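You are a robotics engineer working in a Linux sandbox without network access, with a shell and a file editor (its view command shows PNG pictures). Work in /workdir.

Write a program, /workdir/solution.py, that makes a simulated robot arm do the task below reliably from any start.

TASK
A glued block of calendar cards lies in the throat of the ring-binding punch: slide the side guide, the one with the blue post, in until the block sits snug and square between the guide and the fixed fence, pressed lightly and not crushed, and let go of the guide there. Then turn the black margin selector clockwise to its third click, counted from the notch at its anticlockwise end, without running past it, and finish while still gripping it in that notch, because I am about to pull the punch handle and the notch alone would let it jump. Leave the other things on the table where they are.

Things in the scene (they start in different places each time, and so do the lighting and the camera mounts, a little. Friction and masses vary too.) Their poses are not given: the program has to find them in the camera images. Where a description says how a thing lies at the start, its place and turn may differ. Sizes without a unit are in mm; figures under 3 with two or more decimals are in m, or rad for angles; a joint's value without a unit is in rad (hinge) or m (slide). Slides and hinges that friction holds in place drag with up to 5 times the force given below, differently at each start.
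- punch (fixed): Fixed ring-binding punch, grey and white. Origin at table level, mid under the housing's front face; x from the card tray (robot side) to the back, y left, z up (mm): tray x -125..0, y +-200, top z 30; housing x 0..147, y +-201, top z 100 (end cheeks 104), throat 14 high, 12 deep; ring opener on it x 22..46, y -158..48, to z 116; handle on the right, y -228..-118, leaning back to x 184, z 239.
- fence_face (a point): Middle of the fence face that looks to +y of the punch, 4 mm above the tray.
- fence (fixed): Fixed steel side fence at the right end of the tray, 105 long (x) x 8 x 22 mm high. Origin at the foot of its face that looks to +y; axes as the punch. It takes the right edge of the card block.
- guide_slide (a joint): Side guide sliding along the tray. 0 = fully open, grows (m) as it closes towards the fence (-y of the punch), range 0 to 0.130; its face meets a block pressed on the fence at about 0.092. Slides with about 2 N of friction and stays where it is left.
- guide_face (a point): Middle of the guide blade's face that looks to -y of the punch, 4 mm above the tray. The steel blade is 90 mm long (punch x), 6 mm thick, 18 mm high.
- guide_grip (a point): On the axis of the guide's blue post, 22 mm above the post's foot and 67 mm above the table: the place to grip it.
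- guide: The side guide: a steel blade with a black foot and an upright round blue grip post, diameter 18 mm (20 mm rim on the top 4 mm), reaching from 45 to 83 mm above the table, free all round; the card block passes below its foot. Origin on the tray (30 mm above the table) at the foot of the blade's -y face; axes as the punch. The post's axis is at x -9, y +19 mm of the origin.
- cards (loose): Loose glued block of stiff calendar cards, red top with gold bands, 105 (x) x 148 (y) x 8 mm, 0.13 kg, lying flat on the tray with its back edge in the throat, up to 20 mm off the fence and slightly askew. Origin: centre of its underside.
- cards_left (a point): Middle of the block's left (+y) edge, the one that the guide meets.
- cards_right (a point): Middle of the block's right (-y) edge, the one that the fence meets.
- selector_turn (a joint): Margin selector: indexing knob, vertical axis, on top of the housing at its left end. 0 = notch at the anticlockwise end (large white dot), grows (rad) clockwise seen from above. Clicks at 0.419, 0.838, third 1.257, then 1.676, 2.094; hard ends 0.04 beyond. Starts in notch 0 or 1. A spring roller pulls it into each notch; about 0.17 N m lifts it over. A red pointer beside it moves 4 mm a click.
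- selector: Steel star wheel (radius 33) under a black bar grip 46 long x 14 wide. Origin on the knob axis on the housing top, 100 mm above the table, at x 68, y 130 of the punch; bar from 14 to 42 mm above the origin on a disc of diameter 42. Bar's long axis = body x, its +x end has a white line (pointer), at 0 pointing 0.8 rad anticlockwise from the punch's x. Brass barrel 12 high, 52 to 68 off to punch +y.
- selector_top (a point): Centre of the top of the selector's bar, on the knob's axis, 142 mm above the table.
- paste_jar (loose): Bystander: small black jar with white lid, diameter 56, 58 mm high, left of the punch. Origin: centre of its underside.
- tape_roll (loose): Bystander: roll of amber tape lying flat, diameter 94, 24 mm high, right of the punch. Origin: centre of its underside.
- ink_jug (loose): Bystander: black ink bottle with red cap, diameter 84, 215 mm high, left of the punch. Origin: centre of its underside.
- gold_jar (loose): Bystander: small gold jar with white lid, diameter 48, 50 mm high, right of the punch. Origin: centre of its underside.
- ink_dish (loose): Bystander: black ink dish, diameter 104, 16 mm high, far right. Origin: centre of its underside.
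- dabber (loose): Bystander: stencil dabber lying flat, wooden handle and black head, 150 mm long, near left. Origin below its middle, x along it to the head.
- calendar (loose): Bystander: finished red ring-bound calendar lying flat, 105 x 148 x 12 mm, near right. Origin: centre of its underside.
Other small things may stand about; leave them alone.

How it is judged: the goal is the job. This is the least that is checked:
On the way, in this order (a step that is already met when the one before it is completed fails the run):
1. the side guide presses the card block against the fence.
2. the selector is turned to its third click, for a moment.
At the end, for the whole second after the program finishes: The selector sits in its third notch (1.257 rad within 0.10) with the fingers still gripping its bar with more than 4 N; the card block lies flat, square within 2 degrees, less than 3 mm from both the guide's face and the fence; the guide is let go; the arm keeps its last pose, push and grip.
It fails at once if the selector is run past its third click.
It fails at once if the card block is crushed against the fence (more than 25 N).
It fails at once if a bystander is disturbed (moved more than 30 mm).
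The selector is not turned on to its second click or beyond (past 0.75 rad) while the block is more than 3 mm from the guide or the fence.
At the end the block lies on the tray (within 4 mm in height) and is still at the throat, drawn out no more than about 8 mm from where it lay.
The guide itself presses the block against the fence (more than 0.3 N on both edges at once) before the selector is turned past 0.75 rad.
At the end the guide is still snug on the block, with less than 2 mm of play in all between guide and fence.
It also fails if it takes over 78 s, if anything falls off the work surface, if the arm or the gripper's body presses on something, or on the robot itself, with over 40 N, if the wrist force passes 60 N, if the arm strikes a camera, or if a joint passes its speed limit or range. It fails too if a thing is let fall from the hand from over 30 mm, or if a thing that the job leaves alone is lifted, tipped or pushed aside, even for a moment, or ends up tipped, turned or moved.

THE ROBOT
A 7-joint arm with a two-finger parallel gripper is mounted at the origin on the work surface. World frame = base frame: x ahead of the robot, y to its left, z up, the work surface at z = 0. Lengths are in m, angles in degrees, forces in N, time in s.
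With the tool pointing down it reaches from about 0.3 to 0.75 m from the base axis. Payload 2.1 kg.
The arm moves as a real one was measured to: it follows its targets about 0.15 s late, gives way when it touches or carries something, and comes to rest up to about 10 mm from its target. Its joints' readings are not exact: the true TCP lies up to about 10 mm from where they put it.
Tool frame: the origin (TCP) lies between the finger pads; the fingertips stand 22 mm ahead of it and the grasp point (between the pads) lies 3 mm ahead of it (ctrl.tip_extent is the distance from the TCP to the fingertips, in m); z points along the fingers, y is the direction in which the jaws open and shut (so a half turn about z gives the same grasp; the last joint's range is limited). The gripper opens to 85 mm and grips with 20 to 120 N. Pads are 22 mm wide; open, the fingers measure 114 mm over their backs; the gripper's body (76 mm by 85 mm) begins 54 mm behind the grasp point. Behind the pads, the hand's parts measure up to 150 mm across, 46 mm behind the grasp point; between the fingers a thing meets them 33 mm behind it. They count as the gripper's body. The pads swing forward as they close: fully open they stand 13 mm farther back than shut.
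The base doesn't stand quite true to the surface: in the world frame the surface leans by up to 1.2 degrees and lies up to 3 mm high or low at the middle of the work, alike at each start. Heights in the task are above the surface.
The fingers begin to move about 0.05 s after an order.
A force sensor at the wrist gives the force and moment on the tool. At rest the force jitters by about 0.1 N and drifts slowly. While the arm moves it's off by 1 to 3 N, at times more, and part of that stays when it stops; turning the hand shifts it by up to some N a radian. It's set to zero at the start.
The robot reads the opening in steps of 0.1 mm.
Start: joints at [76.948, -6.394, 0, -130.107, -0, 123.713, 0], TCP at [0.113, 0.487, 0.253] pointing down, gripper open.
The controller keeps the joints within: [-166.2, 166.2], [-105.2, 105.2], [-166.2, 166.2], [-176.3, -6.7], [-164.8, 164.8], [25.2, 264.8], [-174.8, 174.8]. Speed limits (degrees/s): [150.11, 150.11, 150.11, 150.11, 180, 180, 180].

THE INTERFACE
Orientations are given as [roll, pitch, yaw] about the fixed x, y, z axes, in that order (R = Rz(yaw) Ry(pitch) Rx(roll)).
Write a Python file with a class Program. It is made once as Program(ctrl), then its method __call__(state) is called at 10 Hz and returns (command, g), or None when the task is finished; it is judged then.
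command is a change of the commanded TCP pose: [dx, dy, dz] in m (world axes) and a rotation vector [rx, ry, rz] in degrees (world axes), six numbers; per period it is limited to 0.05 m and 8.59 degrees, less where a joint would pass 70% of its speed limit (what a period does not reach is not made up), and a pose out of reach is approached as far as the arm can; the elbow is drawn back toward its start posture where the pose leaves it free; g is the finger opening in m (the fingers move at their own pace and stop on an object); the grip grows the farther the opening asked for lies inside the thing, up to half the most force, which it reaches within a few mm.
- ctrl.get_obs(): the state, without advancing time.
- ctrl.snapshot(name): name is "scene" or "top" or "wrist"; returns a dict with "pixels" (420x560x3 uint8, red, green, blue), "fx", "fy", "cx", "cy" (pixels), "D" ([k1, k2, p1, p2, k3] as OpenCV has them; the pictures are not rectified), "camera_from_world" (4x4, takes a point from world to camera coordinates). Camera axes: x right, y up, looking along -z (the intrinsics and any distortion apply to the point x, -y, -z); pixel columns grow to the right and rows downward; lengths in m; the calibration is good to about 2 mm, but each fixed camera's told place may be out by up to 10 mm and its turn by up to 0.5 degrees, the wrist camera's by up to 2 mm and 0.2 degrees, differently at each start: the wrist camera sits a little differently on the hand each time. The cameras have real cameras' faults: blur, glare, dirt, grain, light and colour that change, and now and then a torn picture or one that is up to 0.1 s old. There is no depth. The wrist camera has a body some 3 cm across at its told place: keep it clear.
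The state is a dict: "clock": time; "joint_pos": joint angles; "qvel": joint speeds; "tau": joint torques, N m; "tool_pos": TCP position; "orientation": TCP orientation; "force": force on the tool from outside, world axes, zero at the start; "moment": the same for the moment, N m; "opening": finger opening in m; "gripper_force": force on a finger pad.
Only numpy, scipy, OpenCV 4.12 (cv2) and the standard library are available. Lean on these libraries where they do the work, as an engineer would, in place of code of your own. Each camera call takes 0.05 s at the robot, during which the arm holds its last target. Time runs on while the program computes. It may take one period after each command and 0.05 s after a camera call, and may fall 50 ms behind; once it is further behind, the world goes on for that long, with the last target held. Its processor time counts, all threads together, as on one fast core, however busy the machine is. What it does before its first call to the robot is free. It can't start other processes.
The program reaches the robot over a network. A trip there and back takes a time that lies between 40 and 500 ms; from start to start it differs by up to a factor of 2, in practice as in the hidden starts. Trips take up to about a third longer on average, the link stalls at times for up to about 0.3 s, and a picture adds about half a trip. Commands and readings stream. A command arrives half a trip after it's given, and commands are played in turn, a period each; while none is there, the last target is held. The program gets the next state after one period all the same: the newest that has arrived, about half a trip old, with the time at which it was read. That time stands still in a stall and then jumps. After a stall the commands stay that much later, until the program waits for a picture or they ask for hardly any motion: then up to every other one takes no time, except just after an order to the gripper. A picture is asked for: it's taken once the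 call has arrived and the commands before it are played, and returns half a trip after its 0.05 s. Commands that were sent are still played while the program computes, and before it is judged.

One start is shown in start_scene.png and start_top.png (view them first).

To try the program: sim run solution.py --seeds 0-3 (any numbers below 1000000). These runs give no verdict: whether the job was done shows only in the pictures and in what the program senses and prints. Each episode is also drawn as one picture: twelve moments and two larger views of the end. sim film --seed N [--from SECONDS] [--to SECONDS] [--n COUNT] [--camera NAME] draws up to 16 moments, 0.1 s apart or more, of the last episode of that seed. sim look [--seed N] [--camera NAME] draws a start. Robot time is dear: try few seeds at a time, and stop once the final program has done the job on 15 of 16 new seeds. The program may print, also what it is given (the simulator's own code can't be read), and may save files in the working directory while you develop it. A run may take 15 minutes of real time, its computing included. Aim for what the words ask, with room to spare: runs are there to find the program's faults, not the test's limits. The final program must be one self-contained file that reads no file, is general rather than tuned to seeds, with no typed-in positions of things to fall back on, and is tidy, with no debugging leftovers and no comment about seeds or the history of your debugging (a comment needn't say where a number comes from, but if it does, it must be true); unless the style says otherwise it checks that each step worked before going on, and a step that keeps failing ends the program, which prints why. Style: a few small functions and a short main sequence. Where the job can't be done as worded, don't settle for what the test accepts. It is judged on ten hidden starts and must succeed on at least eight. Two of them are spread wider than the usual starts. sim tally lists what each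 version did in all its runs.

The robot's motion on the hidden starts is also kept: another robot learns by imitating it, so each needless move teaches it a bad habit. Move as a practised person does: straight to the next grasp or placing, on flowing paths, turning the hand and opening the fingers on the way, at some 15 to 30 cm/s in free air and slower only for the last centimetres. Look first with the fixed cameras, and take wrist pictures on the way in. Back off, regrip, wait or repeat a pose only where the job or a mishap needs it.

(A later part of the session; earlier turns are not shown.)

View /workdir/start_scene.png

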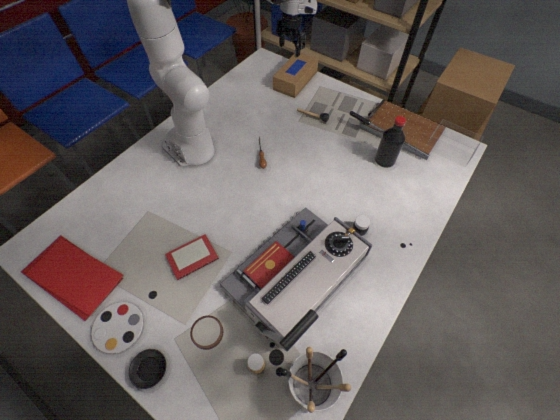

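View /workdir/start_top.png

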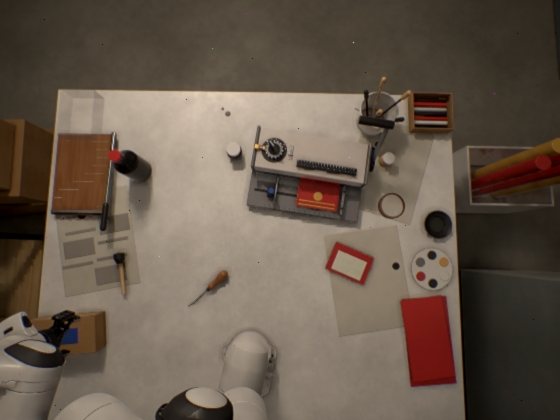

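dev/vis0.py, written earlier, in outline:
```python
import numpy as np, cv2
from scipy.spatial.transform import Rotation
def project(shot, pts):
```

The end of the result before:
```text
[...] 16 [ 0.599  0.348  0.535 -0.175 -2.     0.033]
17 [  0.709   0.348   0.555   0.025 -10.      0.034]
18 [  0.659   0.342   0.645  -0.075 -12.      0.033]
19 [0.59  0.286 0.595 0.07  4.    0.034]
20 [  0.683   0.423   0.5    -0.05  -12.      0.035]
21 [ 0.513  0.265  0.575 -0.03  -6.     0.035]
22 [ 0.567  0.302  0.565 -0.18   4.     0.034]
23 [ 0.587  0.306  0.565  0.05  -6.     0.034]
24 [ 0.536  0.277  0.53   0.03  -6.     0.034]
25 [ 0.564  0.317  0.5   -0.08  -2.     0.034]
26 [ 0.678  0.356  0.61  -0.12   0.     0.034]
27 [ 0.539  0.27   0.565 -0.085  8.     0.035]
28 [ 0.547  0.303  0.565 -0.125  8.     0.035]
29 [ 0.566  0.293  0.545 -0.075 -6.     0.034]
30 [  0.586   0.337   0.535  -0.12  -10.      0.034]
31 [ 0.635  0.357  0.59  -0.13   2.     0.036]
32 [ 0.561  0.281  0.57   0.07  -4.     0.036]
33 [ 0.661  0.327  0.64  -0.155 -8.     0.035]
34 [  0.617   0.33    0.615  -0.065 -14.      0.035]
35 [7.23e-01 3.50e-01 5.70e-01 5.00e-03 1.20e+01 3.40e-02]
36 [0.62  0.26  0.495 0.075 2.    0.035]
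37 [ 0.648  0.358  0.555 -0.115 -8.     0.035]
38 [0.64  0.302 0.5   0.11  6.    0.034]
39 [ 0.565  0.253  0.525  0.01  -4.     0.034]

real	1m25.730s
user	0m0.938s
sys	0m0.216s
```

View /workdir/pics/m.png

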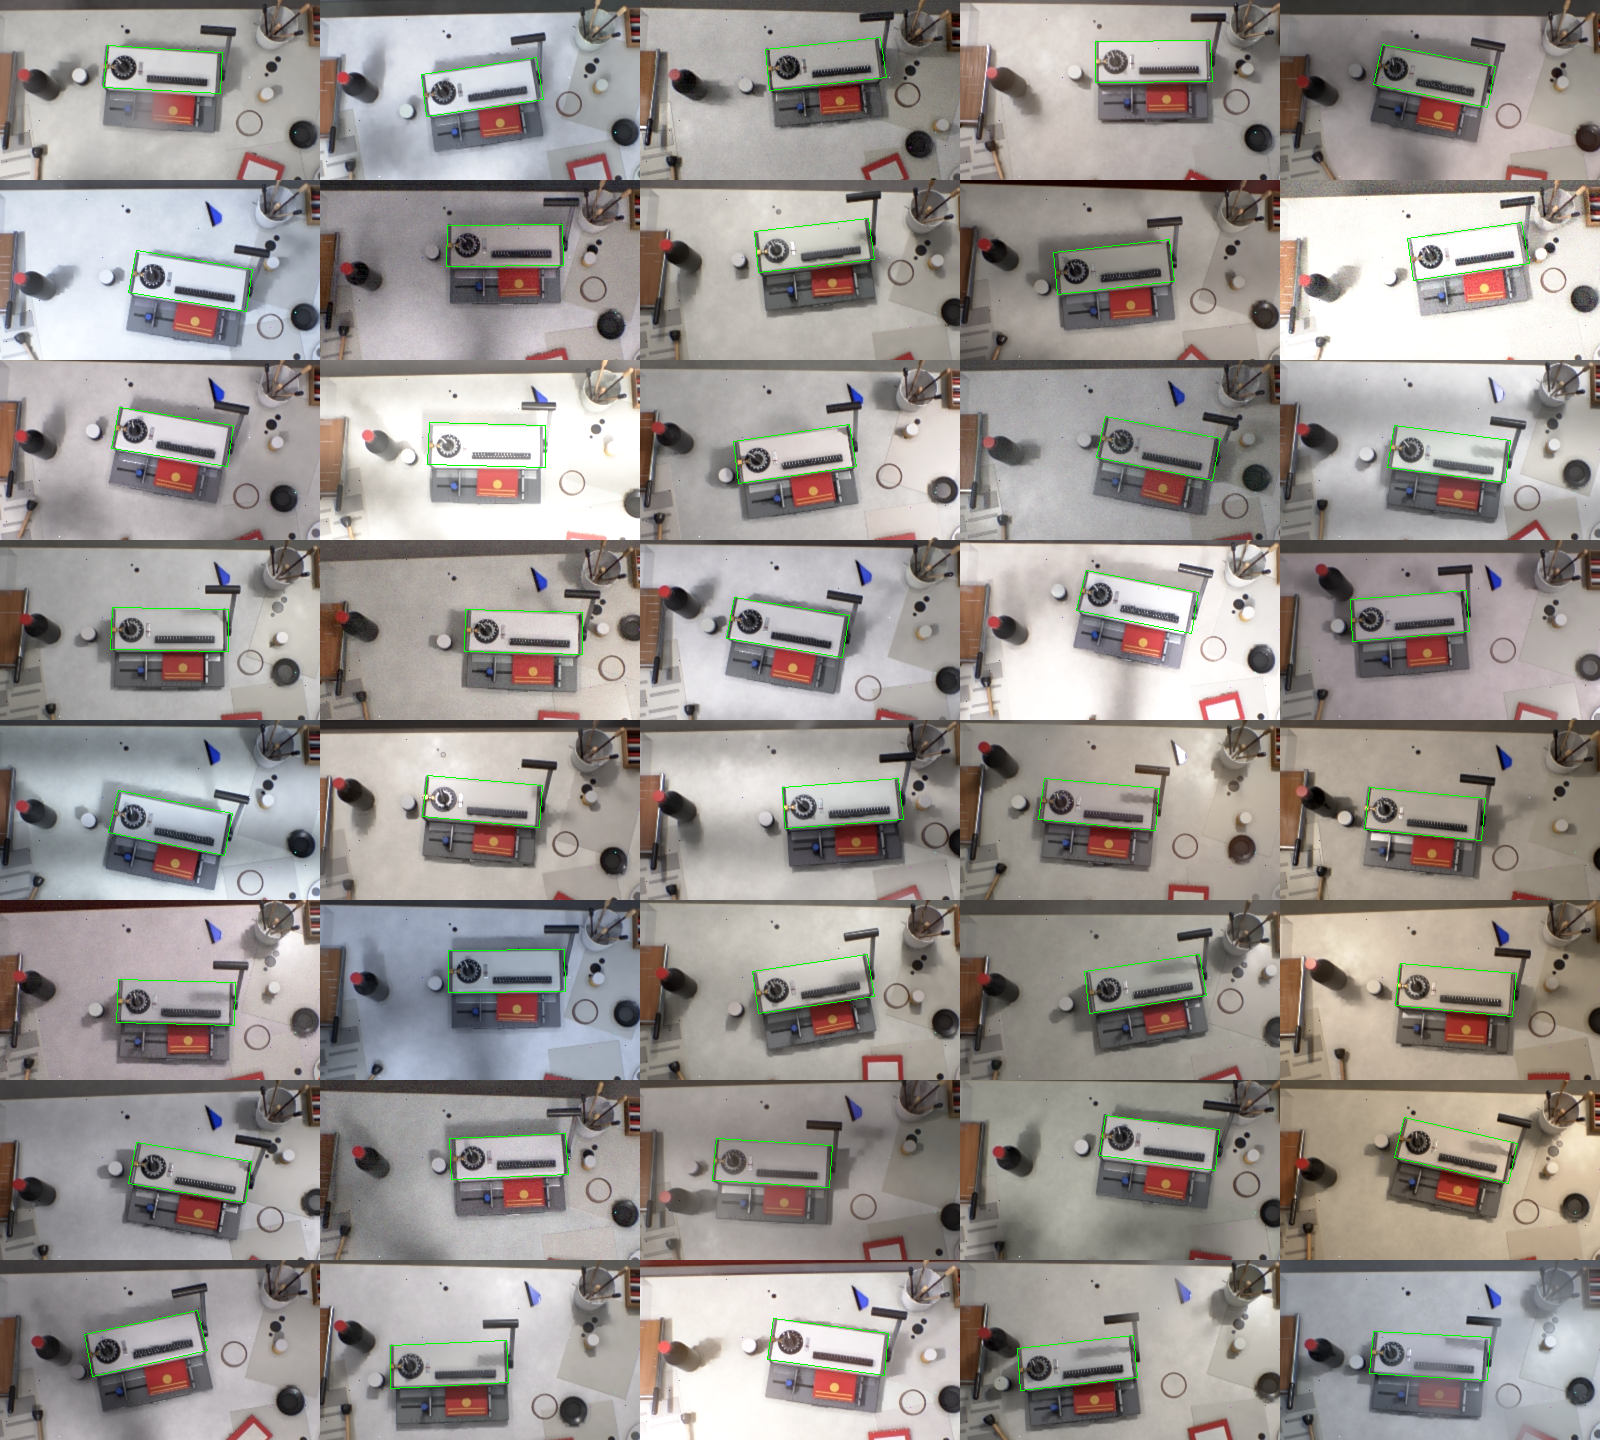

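```bash
cd /workdir; cat dev/vis0.py > dev/ex1.py; cat >> dev/ex1.py <<'E'
import pickle,time
def down(yaw): return Rotation.from_euler('xyz',[np.pi,0,yaw])
class Program:
    def __init__(s,c): s.c=c; s.gen=s.main(); s.log=[]; s.shots=[]; s.g=0.085
    def __call__(s,st):
        s.st=st; r=next(s.gen,None)
        s.log.append((st,s.p.copy(),s.yaw,s.g))
        if r is None: pickle.dump((s.log,s.shots,s.P),open('/workdir/data/e1_%d.pkl'%int(s.P[0]*1000+.5),'wb'))
        return r
    def move(s,p,yaw,T):
        p0,y0=s.p.copy(),s.yaw; n=int(T*10)
        for i in range(1,n+1):
            u=i/n; u=u*u*(3-2*u)
            q=p0+(p-p0)*u; y=y0+(yaw-y0)*u
            c=np.r_[q-s.p,0,0,np.degrees(y-s.yaw)]; s.p,s.yaw=q,y
            yield c,s.g
    def snap(s,n='wrist'):
        d=s.c.snapshot(n); d['st']=s.c.get_obs(); s.shots.append(d); return d
    def main(s):
        s.p=s.st['tool_pos'].copy(); s.yaw=np.radians(s.st['orientation'][2])
        sc,x,y,yaw,_=coarse(s.snap('top')); s.P=(x,y,yaw); R=Rotation.from_euler('z',yaw)
        W=lambda *p:R.apply(p)+[x,y,0]
        for p,a,T,g in [((-.07,.13,.25),0,3,.085),((-.07,.13,.18),0,.8,.085),((0,.09,.22),0.3,1,.085),((.068,.13,.2),0.6,1,.085)]:
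            s.g=g
            yield from s.move(W(*p),yaw+a,T)
            s.snap()
            yield from s.move(s.p,s.yaw,.5)
            s.snap()
E
sim run dev/ex1.py --seeds 0-1; ls data
cat > dev/t1.py <<'E'
import pickle,glob
from vis0 import *
np.set_printoptions(precision=4,suppress=True,linewidth=200)
for k,f in enumerate(sorted(glob.glob('/workdir/data/e1_*'))):
    log,shots,P=pickle.load(open(f,'rb'))
    for st,p,yaw,g in log[::(1 if k==0 else 4)]: print(round(st['clock'],2),p,((st['tool_pos']-p)*1000).round(1),(st['orientation']-[0,0,np.degrees(yaw)]).round(2),st['force'].round(1),st['moment'].round(2))
    for s in shots[1:]:
        st=s['st']; T=np.eye(4); T[:3,:3]=Rotation.from_euler('xyz',st['orientation'],degrees=True).as_matrix(); T[:3,3]=st['tool_pos']
        M=np.linalg.inv(s['camera_from_world']@T); print(st['clock'],M[:3,3],Rotation.from_matrix(M[:3,:3]).as_euler('xyz',degrees=True))
    im=[s['pixels'][...,::-1] for s in shots[2::2]]
    cv2.imwrite(f'/workdir/pics/w{k}.png',cv2.resize(np.vstack([np.hstack(im[:2]),np.hstack(im[2:])]),None,fx=1.7,fy=1.7,interpolation=cv2.INTER_CUBIC))
E
cd dev; python3 t1.py
```

View /workdir/pics/w0.png

View /workdir/pics/w1.png

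```text
seed 0: ran (11.22 s)
  peaks (forces smoothed over 0.04 s; joint_speed as a share of its limit): {'wrist_N': 0.86, 'joint_speed': 0.18}
seed 1: ran (10.9 s)
  peaks (forces smoothed over 0.04 s; joint_speed as a share of its limit): {'wrist_N': 0.79, 'joint_speed': 0.19}
seed 0 drawn, picture: /workdir/pics/film_3_0.png
seed 1 drawn, picture: /workdir/pics/film_3_1.png
2 run
e1_550.pkl
e1_615.pkl
g_1799188432094.pkl
top
0.0 [0.1139 0.4852 0.2529] [-1.1  1.3  0. ] [-180.      0.05    0.22] [0. 0. 0.] [ 0.   -0.01  0.  ]
0.23 [0.1173 0.4815 0.2529] [-4.5  5.   0. ] [-180.      0.05    0.88] [ 0.1 -0.1  0. ] [-0.01 -0.   -0.01]
0.33 [0.1226 0.4755 0.2529] [-9.8 11.   0.1] [-180.      0.05    1.93] [ 0.   0.1 -0. ] [ 0.   -0.01 -0.  ]
0.41 [0.1298 0.4674 0.2528] [-16.9  19.    0.1] [-180.      0.05    3.34] [-0.2  0.1  0.2] [0.01 0.02 0.01]
0.53 [0.1387 0.4574 0.2527] [-23.8  27.7  -0.7] [-179.98    0.16    4.83] [-1.2  0.9  0.6] [0.03 0.05 0.  ]
0.63 [0.1492 0.4457 0.2527] [-29.   36.3  -2.5] [-179.93    0.41    6.21] [-0.7  0.8 -0.5] [0.05 0.04 0.  ]
0.73 [0.161  0.4324 0.2526] [-33.   43.8  -4.2] [-179.87    0.66    7.49] [-0.6  1.1 -1.4] [0.05 0.02 0.  ]
0.82 [0.1742 0.4177 0.2524] [-37.6  51.   -4.6] [-179.79    0.81    8.79] [-0.1  0.6 -0.5] [ 0.05 -0.02  0.  ]
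0.92 [0.1884 0.4017 0.2523] [-43.   57.8  -4.2] [-179.67    0.86   10.04] [-0.8  0.8 -0.4] [ 0.05 -0.    0.  ]
1.02 [0.2035 0.3848 0.2522] [-46.7  61.7  -3.6] [-179.48    0.9    10.77] [-0.8  0.3  0.1] [0.05 0.01 0.02]
1.13 [0.2194 0.3669 0.2521] [-49.   64.1  -3.2] [-179.34    0.95   11.3 ] [-1.2  0.7 -0.4] [ 0.05 -0.01 -0.  ]
1.22 [0.2359 0.3483 0.2519] [-53.7  69.5  -3. ] [-179.32    0.99   12.37] [ 0.2  0.1 -0.2] [-0.01 -0.07 -0.  ]
1.33 [0.2529 0.3293 0.2518] [-54.1  69.8  -2.9] [-179.3     1.01   12.58] [0.6 0.2 0.7] [ 0.03 -0.01 -0.  ]
1.43 [0.2702 0.3099 0.2516] [-56.1  72.1  -2.9] [-179.34    1.01   13.05] [ 1.6  1.5 -1.3] [ 0.04 -0.01  0.01]
1.53 [0.2877 0.2903 0.2515] [-57.   73.2  -2.9] [-179.36    0.98   13.36] [-0.7  0.9  0.2] [ 0.03 -0.03  0.01]
1.63 [0.3052 0.2707 0.2513] [-57.3  73.6  -2.8] [-179.36    0.92   13.56] [-0.2  0.3 -1. ] [-0.05 -0.11 -0.  ]
1.73 [0.3225 0.2512 0.2512] [-59.4  75.2  -2.5] [-179.3     0.82   13.93] [-0.6  0.6 -0.5] [ 0.02 -0.02 -0.  ]
1.83 [0.3395 0.2322 0.251 ] [-60.5  76.   -2.4] [-179.35    0.74   14.07] [-0.4  0.8  1.8] [ 0.04 -0.01 -0.  ]
1.93 [0.356  0.2136 0.2509] [-61.2  76.3  -2.3] [-179.38    0.69   14.22] [0.6 0.2 0.5] [ 0.04 -0.02  0.02]
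2.03 [0.3719 0.1958 0.2508] [-57.9  71.9  -2.2] [-179.36    0.63   13.63] [-0.4  0.6 -0.1] [ 0.02 -0.05  0.01]
2.13 [0.387  0.1788 0.2506] [-56.6  68.4  -2.4] [-179.32    0.66   13.21] [-1.5  1.6 -0.5] [ 0.01 -0.05  0.  ]
2.23 [0.4012 0.1628 0.2505] [-57.5  65.7  -2.8] [-179.27    0.7    12.97] [ 1.6  0.9 -0.5] [ 0.01 -0.04  0.02]
2.33 [0.4143 0.1481 0.2504] [-57.   61.   -1.8] [-179.15    0.58   12.34] [0.1 0.1 0.3] [ 0.   -0.04  0.01]
2.43 [0.4262 0.1348 0.2503] [-54.4  54.7   0.6] [-178.97    0.29   11.32] [-1.1 -1.3  0.1] [ 0.   -0.03  0.01]
2.52 [0.4367 0.1231 0.2502] [-53.   50.9   2.3] [-178.85    0.13   10.67] [-1.1  0.7  1.3] [-0.01 -0.03  0.  ]
2.63 [0.4456 0.1131 0.2501] [-48.   43.6   2.8] [-178.92    0.12    9.46] [-0.4  0.   0.7] [-0.02 -0.02  0.01]
2.73 [0.4528 0.105  0.2501] [-42.6  37.2   2.5] [-179.17    0.14    8.39] [-0.8 -0.6  0.8] [-0.   -0.03 -0.  ]
2.83 [0.4581 0.099  0.25  ] [-37.   31.1   1.9] [-179.48    0.17    7.4 ] [-0.7 -0.4  0.5] [-0.   -0.04  0.  ]
2.93 [0.4614 0.0953 0.25  ] [-28.9  22.2   1.3] [-179.9     0.21    5.93] [-1.  -0.   0.9] [ 0.01 -0.04  0.01]
3.02 [0.4626 0.094  0.25  ] [-21.8  14.2   1. ] [179.75   0.23   4.65] [-0.3 -0.6  0.1] [ 0.02 -0.04  0.01]
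3.13 [0.4626 0.094  0.25  ] [-14.1   5.6   0.8] [179.48   0.25   3.18] [-1.   0.   0.5] [ 0.02 -0.04  0.  ]
3.46 [0.4626 0.094  0.25  ] [-4.4 -3.3 -0.2] [179.5    0.38   1.14] [-0.7 -0.   0.3] [ 0.04 -0.04  0.  ]
3.56 [0.4626 0.094  0.25  ] [-4.4 -2.4 -0.2] [179.48   0.38   1.1 ] [-0.7  0.4 -0.3] [ 0.06 -0.02  0.  ]
3.66 [0.4626 0.094  0.25  ] [-4.5 -1.9  0. ] [179.47   0.36   1.07] [-0.7  0.3 -0.2] [ 0.06 -0.02  0.  ]
3.76 [0.4626 0.094  0.25  ] [-4.5 -2.   0.3] [179.47   0.33   0.98] [-0.5  0.4 -0.5] [ 0.04 -0.02  0.  ]
3.86 [0.4626 0.094  0.247 ] [-4.4 -2.2  3.5] [179.45   0.31   0.86] [-0.8  0.5 -0.4] [ 0.05 -0.01  0.01]
4.15 [0.4626 0.094  0.2391] [-4.5 -2.2 11.4] [179.38   0.33   0.62] [-0.7  0.4 -0.2] [ 0.06 -0.01  0.  ]
4.25 [0.4626 0.094  0.2279] [-4.5 -2.3 22.5] [179.36   0.35   0.59] [-0.8  0.3 -0.3] [ 0.05 -0.02  0.01]
4.35 [0.4626 0.094  0.215 ] [-4.6 -2.4 34.5] [179.35   0.44   0.52] [-0.9  0.3  0.5] [ 0.06 -0.02 -0.  ]
4.45 [0.4626 0.094  0.2021] [-4.6 -2.4 43.9] [179.3    0.64   0.39] [-0.9 -0.1  1. ] [ 0.05 -0.03 -0.  ]
4.55 [0.4626 0.094  0.1909] [-4.6 -2.3 46.8] [179.23   0.81   0.24] [0.4 0.4 1.4] [ 0.06 -0.04  0.  ]
4.65 [0.4626 0.094  0.183 ] [-4.9 -2.3 42. ] [179.15   0.99   0.06] [ 0.1 -0.5  0.6] [ 0.06 -0.04 -0.01]
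4.73 [0.4626 0.094  0.18  ] [-5.1 -2.2 33. ] [179.07   1.11  -0.11] [-0.3  0.2  0.8] [ 0.07 -0.03 -0.01]
4.83 [0.4626 0.094  0.18  ] [-5.1 -2.2 19.4] [178.99   1.19  -0.31] [-0.7  0.2  0. ] [ 0.06 -0.05  0.  ]
5.15 [0.4626 0.094  0.18  ] [-3.2 -2.1 -0.7] [178.93   1.1   -0.49] [-0.5  0.3  0.1] [ 0.07 -0.05  0.01]
5.25 [0.4626 0.094  0.18  ] [-2.8 -2.1 -0.6] [178.95   1.01  -0.51] [-0.8  0.5  0.3] [ 0.07 -0.04  0.01]
5.35 [0.4626 0.094  0.18  ] [-2.7 -2.1 -0.5] [178.95   0.99  -0.51] [-0.8  0.4  0.2] [ 0.06 -0.04  0.01]
5.45 [0.4626 0.094  0.18  ] [-2.7 -2.  -0.5] [178.96   0.98  -0.51] [-0.8  0.3  0.3] [ 0.07 -0.04  0.01]
5.55 [0.4647 0.0932 0.1811] [-4.8 -1.1 -1.6] [178.96   0.98  -0.99] [-0.8  0.3  0.4] [ 0.07 -0.04  0.01]
5.83 [0.4704 0.0909 0.1842] [-10.4   1.1  -4.5] [178.97   0.96  -2.3 ] [-0.9  0.1  0.4] [ 0.06 -0.03 -0.01]
5.95 [0.4788 0.0875 0.1886] [-18.8   4.4  -8.9] [178.97   0.96  -4.21] [-1.1  0.4  0.2] [ 0.07 -0.03  0.01]
6.05 [0.4889 0.0835 0.1941] [-28.5   8.  -14.1] [178.98   0.9   -6.28] [-0.9  0.1  0.1] [ 0.08 -0.01 -0.  ]
6.14 [0.5    0.0791 0.2   ] [-36.9  10.9 -18. ] [179.03   0.63  -8.12] [-1.1  0.9 -0.5] [0.08 0.03 0.  ]
6.24 [0.5111 0.0746 0.2059] [-40.8  12.5 -18.5] [179.13  -0.09  -9.34] [-1.5  1.   0.4] [0.06 0.04 0.  ]
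6.35 [0.5213 0.0706 0.2114] [-39.4  12.4 -16.6] [179.16  -1.09  -9.69] [-1.8  0.1 -0.4] [0.05 0.04 0.  ]
6.44 [0.5297 0.0672 0.2158] [-37.   11.8 -15.5] [179.08  -1.68  -9.59] [-0.4  0.4  0.2] [ 0.05  0.03 -0.  ]
6.54 [0.5354 0.065  0.2189] [-31.3   9.5 -13. ] [178.95  -1.85  -8.54] [-0.7  0.7  0.1] [0.04 0.02 0.  ]
6.65 [0.5375 0.0641 0.22  ] [-22.1   5.9  -9. ] [178.82  -1.79  -6.54] [-0.6 -0.6  0.1] [0.04 0.03 0.  ]
6.75 [0.5375 0.0641 0.22  ] [-12.7   2.2  -4.6] [178.71  -1.67  -4.42] [-0.1 -0.2  0.5] [ 0.03  0.01 -0.  ]
7.07 [0.5375 0.0641 0.22  ] [ 0.7 -2.1 -0.1] [178.69  -1.03  -0.94] [-0.2 -0.4  0. ] [ 0.02  0.01 -0.01]
7.17 [0.5375 0.0641 0.22  ] [ 0.4 -1.4 -0.7] [178.71  -0.91  -0.71] [-0.9  0.2 -0.3] [0.04 0.03 0.01]
7.25 [0.5375 0.0641 0.22  ] [ 0.3 -1.  -0.8] [178.72  -0.88  -0.63] [-0.8 -0.1 -0. ] [ 0.04  0.03 -0.  ]
7.37 [0.5375 0.0641 0.22  ] [ 0.3 -1.1 -0.7] [178.73  -0.88  -0.59] [-0.9 -0.2  0.2] [ 0.04  0.03 -0.  ]
7.45 [0.5392 0.0655 0.2194] [-1.4 -2.7 -0.2] [178.74  -0.88  -1.07] [-0.8 -0.2  0.1] [0.03 0.03 0.01]
7.77 [0.5439 0.0692 0.2179] [-6.1 -6.3  1.3] [178.77  -0.88  -2.37] [-0.7 -0.1  0.2] [ 0.03  0.03 -0.01]
7.87 [0.5508 0.0747 0.2157] [-13.  -11.8   3.6] [178.77  -0.89  -4.28] [-0.8 -0.2  0. ] [ 0.02  0.02 -0.  ]
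7.97 [0.5592 0.0814 0.213 ] [-21.  -17.8   6.5] [178.76  -0.92  -6.35] [-0.5 -0.4  0.3] [-0.    0.05 -0.  ]
8.07 [0.5684 0.0887 0.21  ] [-28.  -22.6   9.5] [178.7   -0.97  -8.06] [-1.8  0.5  0.2] [0.   0.07 0.  ]
8.14 [0.5775 0.0959 0.207 ] [-34.  -26.4  12. ] [178.65  -1.    -9.58] [-0.8 -0.1  0.7] [0.01 0.06 0.01]
8.27 [0.5859 0.1026 0.2043] [-34.3 -25.   12.2] [178.58  -1.    -9.56] [-1.4 -0.2  0.2] [ 0.03  0.07 -0.  ]
8.37 [0.5928 0.1081 0.2021] [-32.6 -23.3  11.2] [178.5   -0.97  -9.24] [-1.1  0.2  0.8] [ 0.04  0.03 -0.  ]
8.46 [0.5975 0.1118 0.2006] [-28.9 -20.6   9.4] [178.42  -0.94  -8.42] [-0.4  0.1 -0.3] [0.03 0.04 0.01]
8.57 [0.5992 0.1132 0.2   ] [-20.4 -14.7   6.2] [178.3   -0.95  -6.36] [-0.3  0.2 -0.5] [0.03 0.02 0.01]
8.67 [0.5992 0.1132 0.2   ] [-12.1  -8.6   3.2] [178.24  -0.9   -4.22] [-0.7  0.4 -0.4] [ 0.04  0.   -0.  ]
8.96 [0.5992 0.1132 0.2   ] [ 0.2 -1.2 -1.3] [178.36  -0.53  -0.99] [-0.5  0.2 -0.4] [0.03 0.02 0.01]
9.06 [0.5992 0.1132 0.2   ] [ 0.6 -1.8 -1. ] [178.4   -0.46  -0.79] [-0.2 -0.2 -0.1] [0.02 0.04 0.  ]
9.16 [0.5992 0.1132 0.2   ] [ 0.7 -2.  -0.6] [178.43  -0.44  -0.71] [-0.3 -0.3  0.2] [0.01 0.03 0.  ]
9.25 [0.5992 0.1132 0.2   ] [ 0.6 -1.9 -0.6] [178.45  -0.43  -0.68] [-0.2 -0.1  0.1] [0.01 0.03 0.  ]
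9.35 [0.5992 0.1132 0.2   ] [ 0.5 -1.6 -0.7] [178.48  -0.43  -0.66] [-0.5 -0.   0.1] [0.03 0.04 0.  ]
3.3583 [-0.0722 -0.0053 -0.1207] [164.0996  -0.0674 -90.6024]
4.05 [-0.0698 -0.0028 -0.1204] [164.1401  -0.007  -90.0927]
5.05 [-0.0705 -0.0029 -0.1259] [164.1747  -0.0159 -90.0496]
5.725 [-0.0698 -0.0031 -0.1204] [164.1542  -0.031  -90.0123]
6.9583 [-0.0738 -0.0079 -0.1188] [163.9394  -0.0578 -88.8127]
7.6667 [-0.0698 -0.003  -0.1204] [164.1531  -0.0386 -90.0052]
8.85 [-0.0741 -0.0049 -0.1217] [164.0643  -0.0848 -89.0738]
9.55 [-0.0698 -0.0031 -0.1204] [164.159   -0.0453 -90.0166]
0.0 [0.1142 0.4853 0.253 ] [-1.4  1.3  0. ] [-180.      0.05    0.26] [0. 0. 0.] [-0. -0. -0.]
0.54 [0.1455 0.4579 0.2527] [-31.6  28.1  -0.1] [-179.99    0.09    5.85] [-0.8  0.2 -0.4] [0.01 0.04 0.  ]
0.95 [0.2081 0.4029 0.2523] [-57.2  58.9  -4.3] [-179.66    0.82   12.08] [-0.7 -0.3 -0.8] [ 0.06  0.   -0.  ]
1.37 [0.2896 0.3315 0.2518] [-74.5  72.5  -2.5] [-179.35    0.94   15.58] [-0.3  2.1 -0.9] [ 0.06  0.   -0.  ]
1.75 [0.3774 0.2546 0.2512] [-82.7  77.7  -2. ] [-179.42    0.93   17.51] [ 0.2  0.8 -0.6] [ 0.02 -0.03  0.  ]
2.16 [0.4589 0.1831 0.2506] [-83.7  64.8   1.6] [-179.04    0.53   16.18] [-0.1 -0.5 -0.5] [-0.01 -0.06 -0.  ]
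2.57 [0.5215 0.1282 0.2502] [-65.6  45.1   2.6] [179.85  -0.12  12.88] [ 1.  -1.1  0.4] [-0.01 -0.06 -0.01]
2.97 [0.5528 0.1008 0.25  ] [-33.7  20.5   1.2] [179.51  -0.81   7.24] [ 1.5 -0.7  0.4] [-0.   -0.06 -0.  ]
3.61 [0.5542 0.0996 0.25  ] [ 0.4 -1.7 -1.1] [179.54  -1.31   1.09] [ 0.6 -0.8 -0.6] [ 0.03 -0.03 -0.01]
4.21 [0.5542 0.0996 0.2391] [ 0.5 -1.1  9.6] [179.72  -1.23   0.94] [ 0.8 -0.9 -0.1] [ 0.01 -0.02 -0.01]
4.62 [0.5542 0.0996 0.1909] [-2.7 -2.2 46.1] [179.27  -0.07   0.92] [ 1.4 -1.5  0.2] [ 0.01 -0.04 -0.01]
5.27 [0.5542 0.0996 0.18  ] [-3.2 -2.9 -1. ] [178.7    0.9    0.49] [ 1.  -1.5  0.5] [ 0.03 -0.1  -0.01]
5.66 [0.5561 0.0983 0.1811] [-4.7 -1.1 -2.3] [178.86   0.85   0.01] [ 0.9 -1.1 -0.1] [ 0.02 -0.08 -0.  ]
6.3 [0.5878 0.0772 0.2   ] [-33.1  18.5 -19. ] [179.21   0.56  -7.99] [-0.1 -1.2 -0.4] [ 0.05 -0.02 -0.01]
6.7 [0.6194 0.056  0.2189] [-31.5  16.6 -14.6] [179.41  -1.76  -9.28] [ 2.1 -1.   0.6] [ 0.01 -0.01 -0.01]
7.35 [0.6213 0.0548 0.22  ] [-0.3 -1.  -0.6] [179.02  -1.07  -0.87] [ 1.1 -0.8 -0. ] [ 0.02 -0.01 -0.01]
7.99 [0.6286 0.0584 0.2179] [-7.7 -3.8  1.5] [179.32  -1.06  -2.56] [ 1.1 -0.8 -0.1] [ 0.01 -0.03 -0.02]
8.38 [0.667  0.0776 0.207 ] [-40.9 -18.6  12.3] [179.38  -1.31 -10.35] [ 0.  -1.7  0.2] [-0.02  0.04 -0.01]
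8.79 [0.6919 0.0899 0.2   ] [-28.1  -9.3   7. ] [179.38  -1.55  -7.55] [ 1.6 -0.4 -0.2] [-0.    0.   -0.01]
9.42 [0.6919 0.0899 0.2   ] [-0.7  2.  -0.3] [179.81  -1.11  -1.17] [ 0.8 -0.5  0.1] [-0.02 -0.01 -0.01]
3.4 [-0.0735 -0.0038 -0.121 ] [164.1923  -0.0087 -90.6598]
4.125 [-0.0698 -0.0029 -0.1204] [164.1399  -0.0671 -90.0245]
5.1667 [-0.0705 -0.0028 -0.1266] [164.2091  -0.0286 -90.047 ]
5.9 [-0.0698 -0.003  -0.1205] [164.1336  -0.0992 -90.0153]
7.1417 [-0.0741 -0.0076 -0.1189] [163.9502  -0.0578 -88.7365]
7.8917 [-0.0698 -0.003  -0.1204] [164.157   -0.0936 -90.0026]
9.1333 [-0.0753 -0.0054 -0.122 ] [164.0453  -0.1534 -88.8887]
9.875 [-0.0698 -0.0031 -0.1204] [164.155   -0.0422 -90.0147]
```

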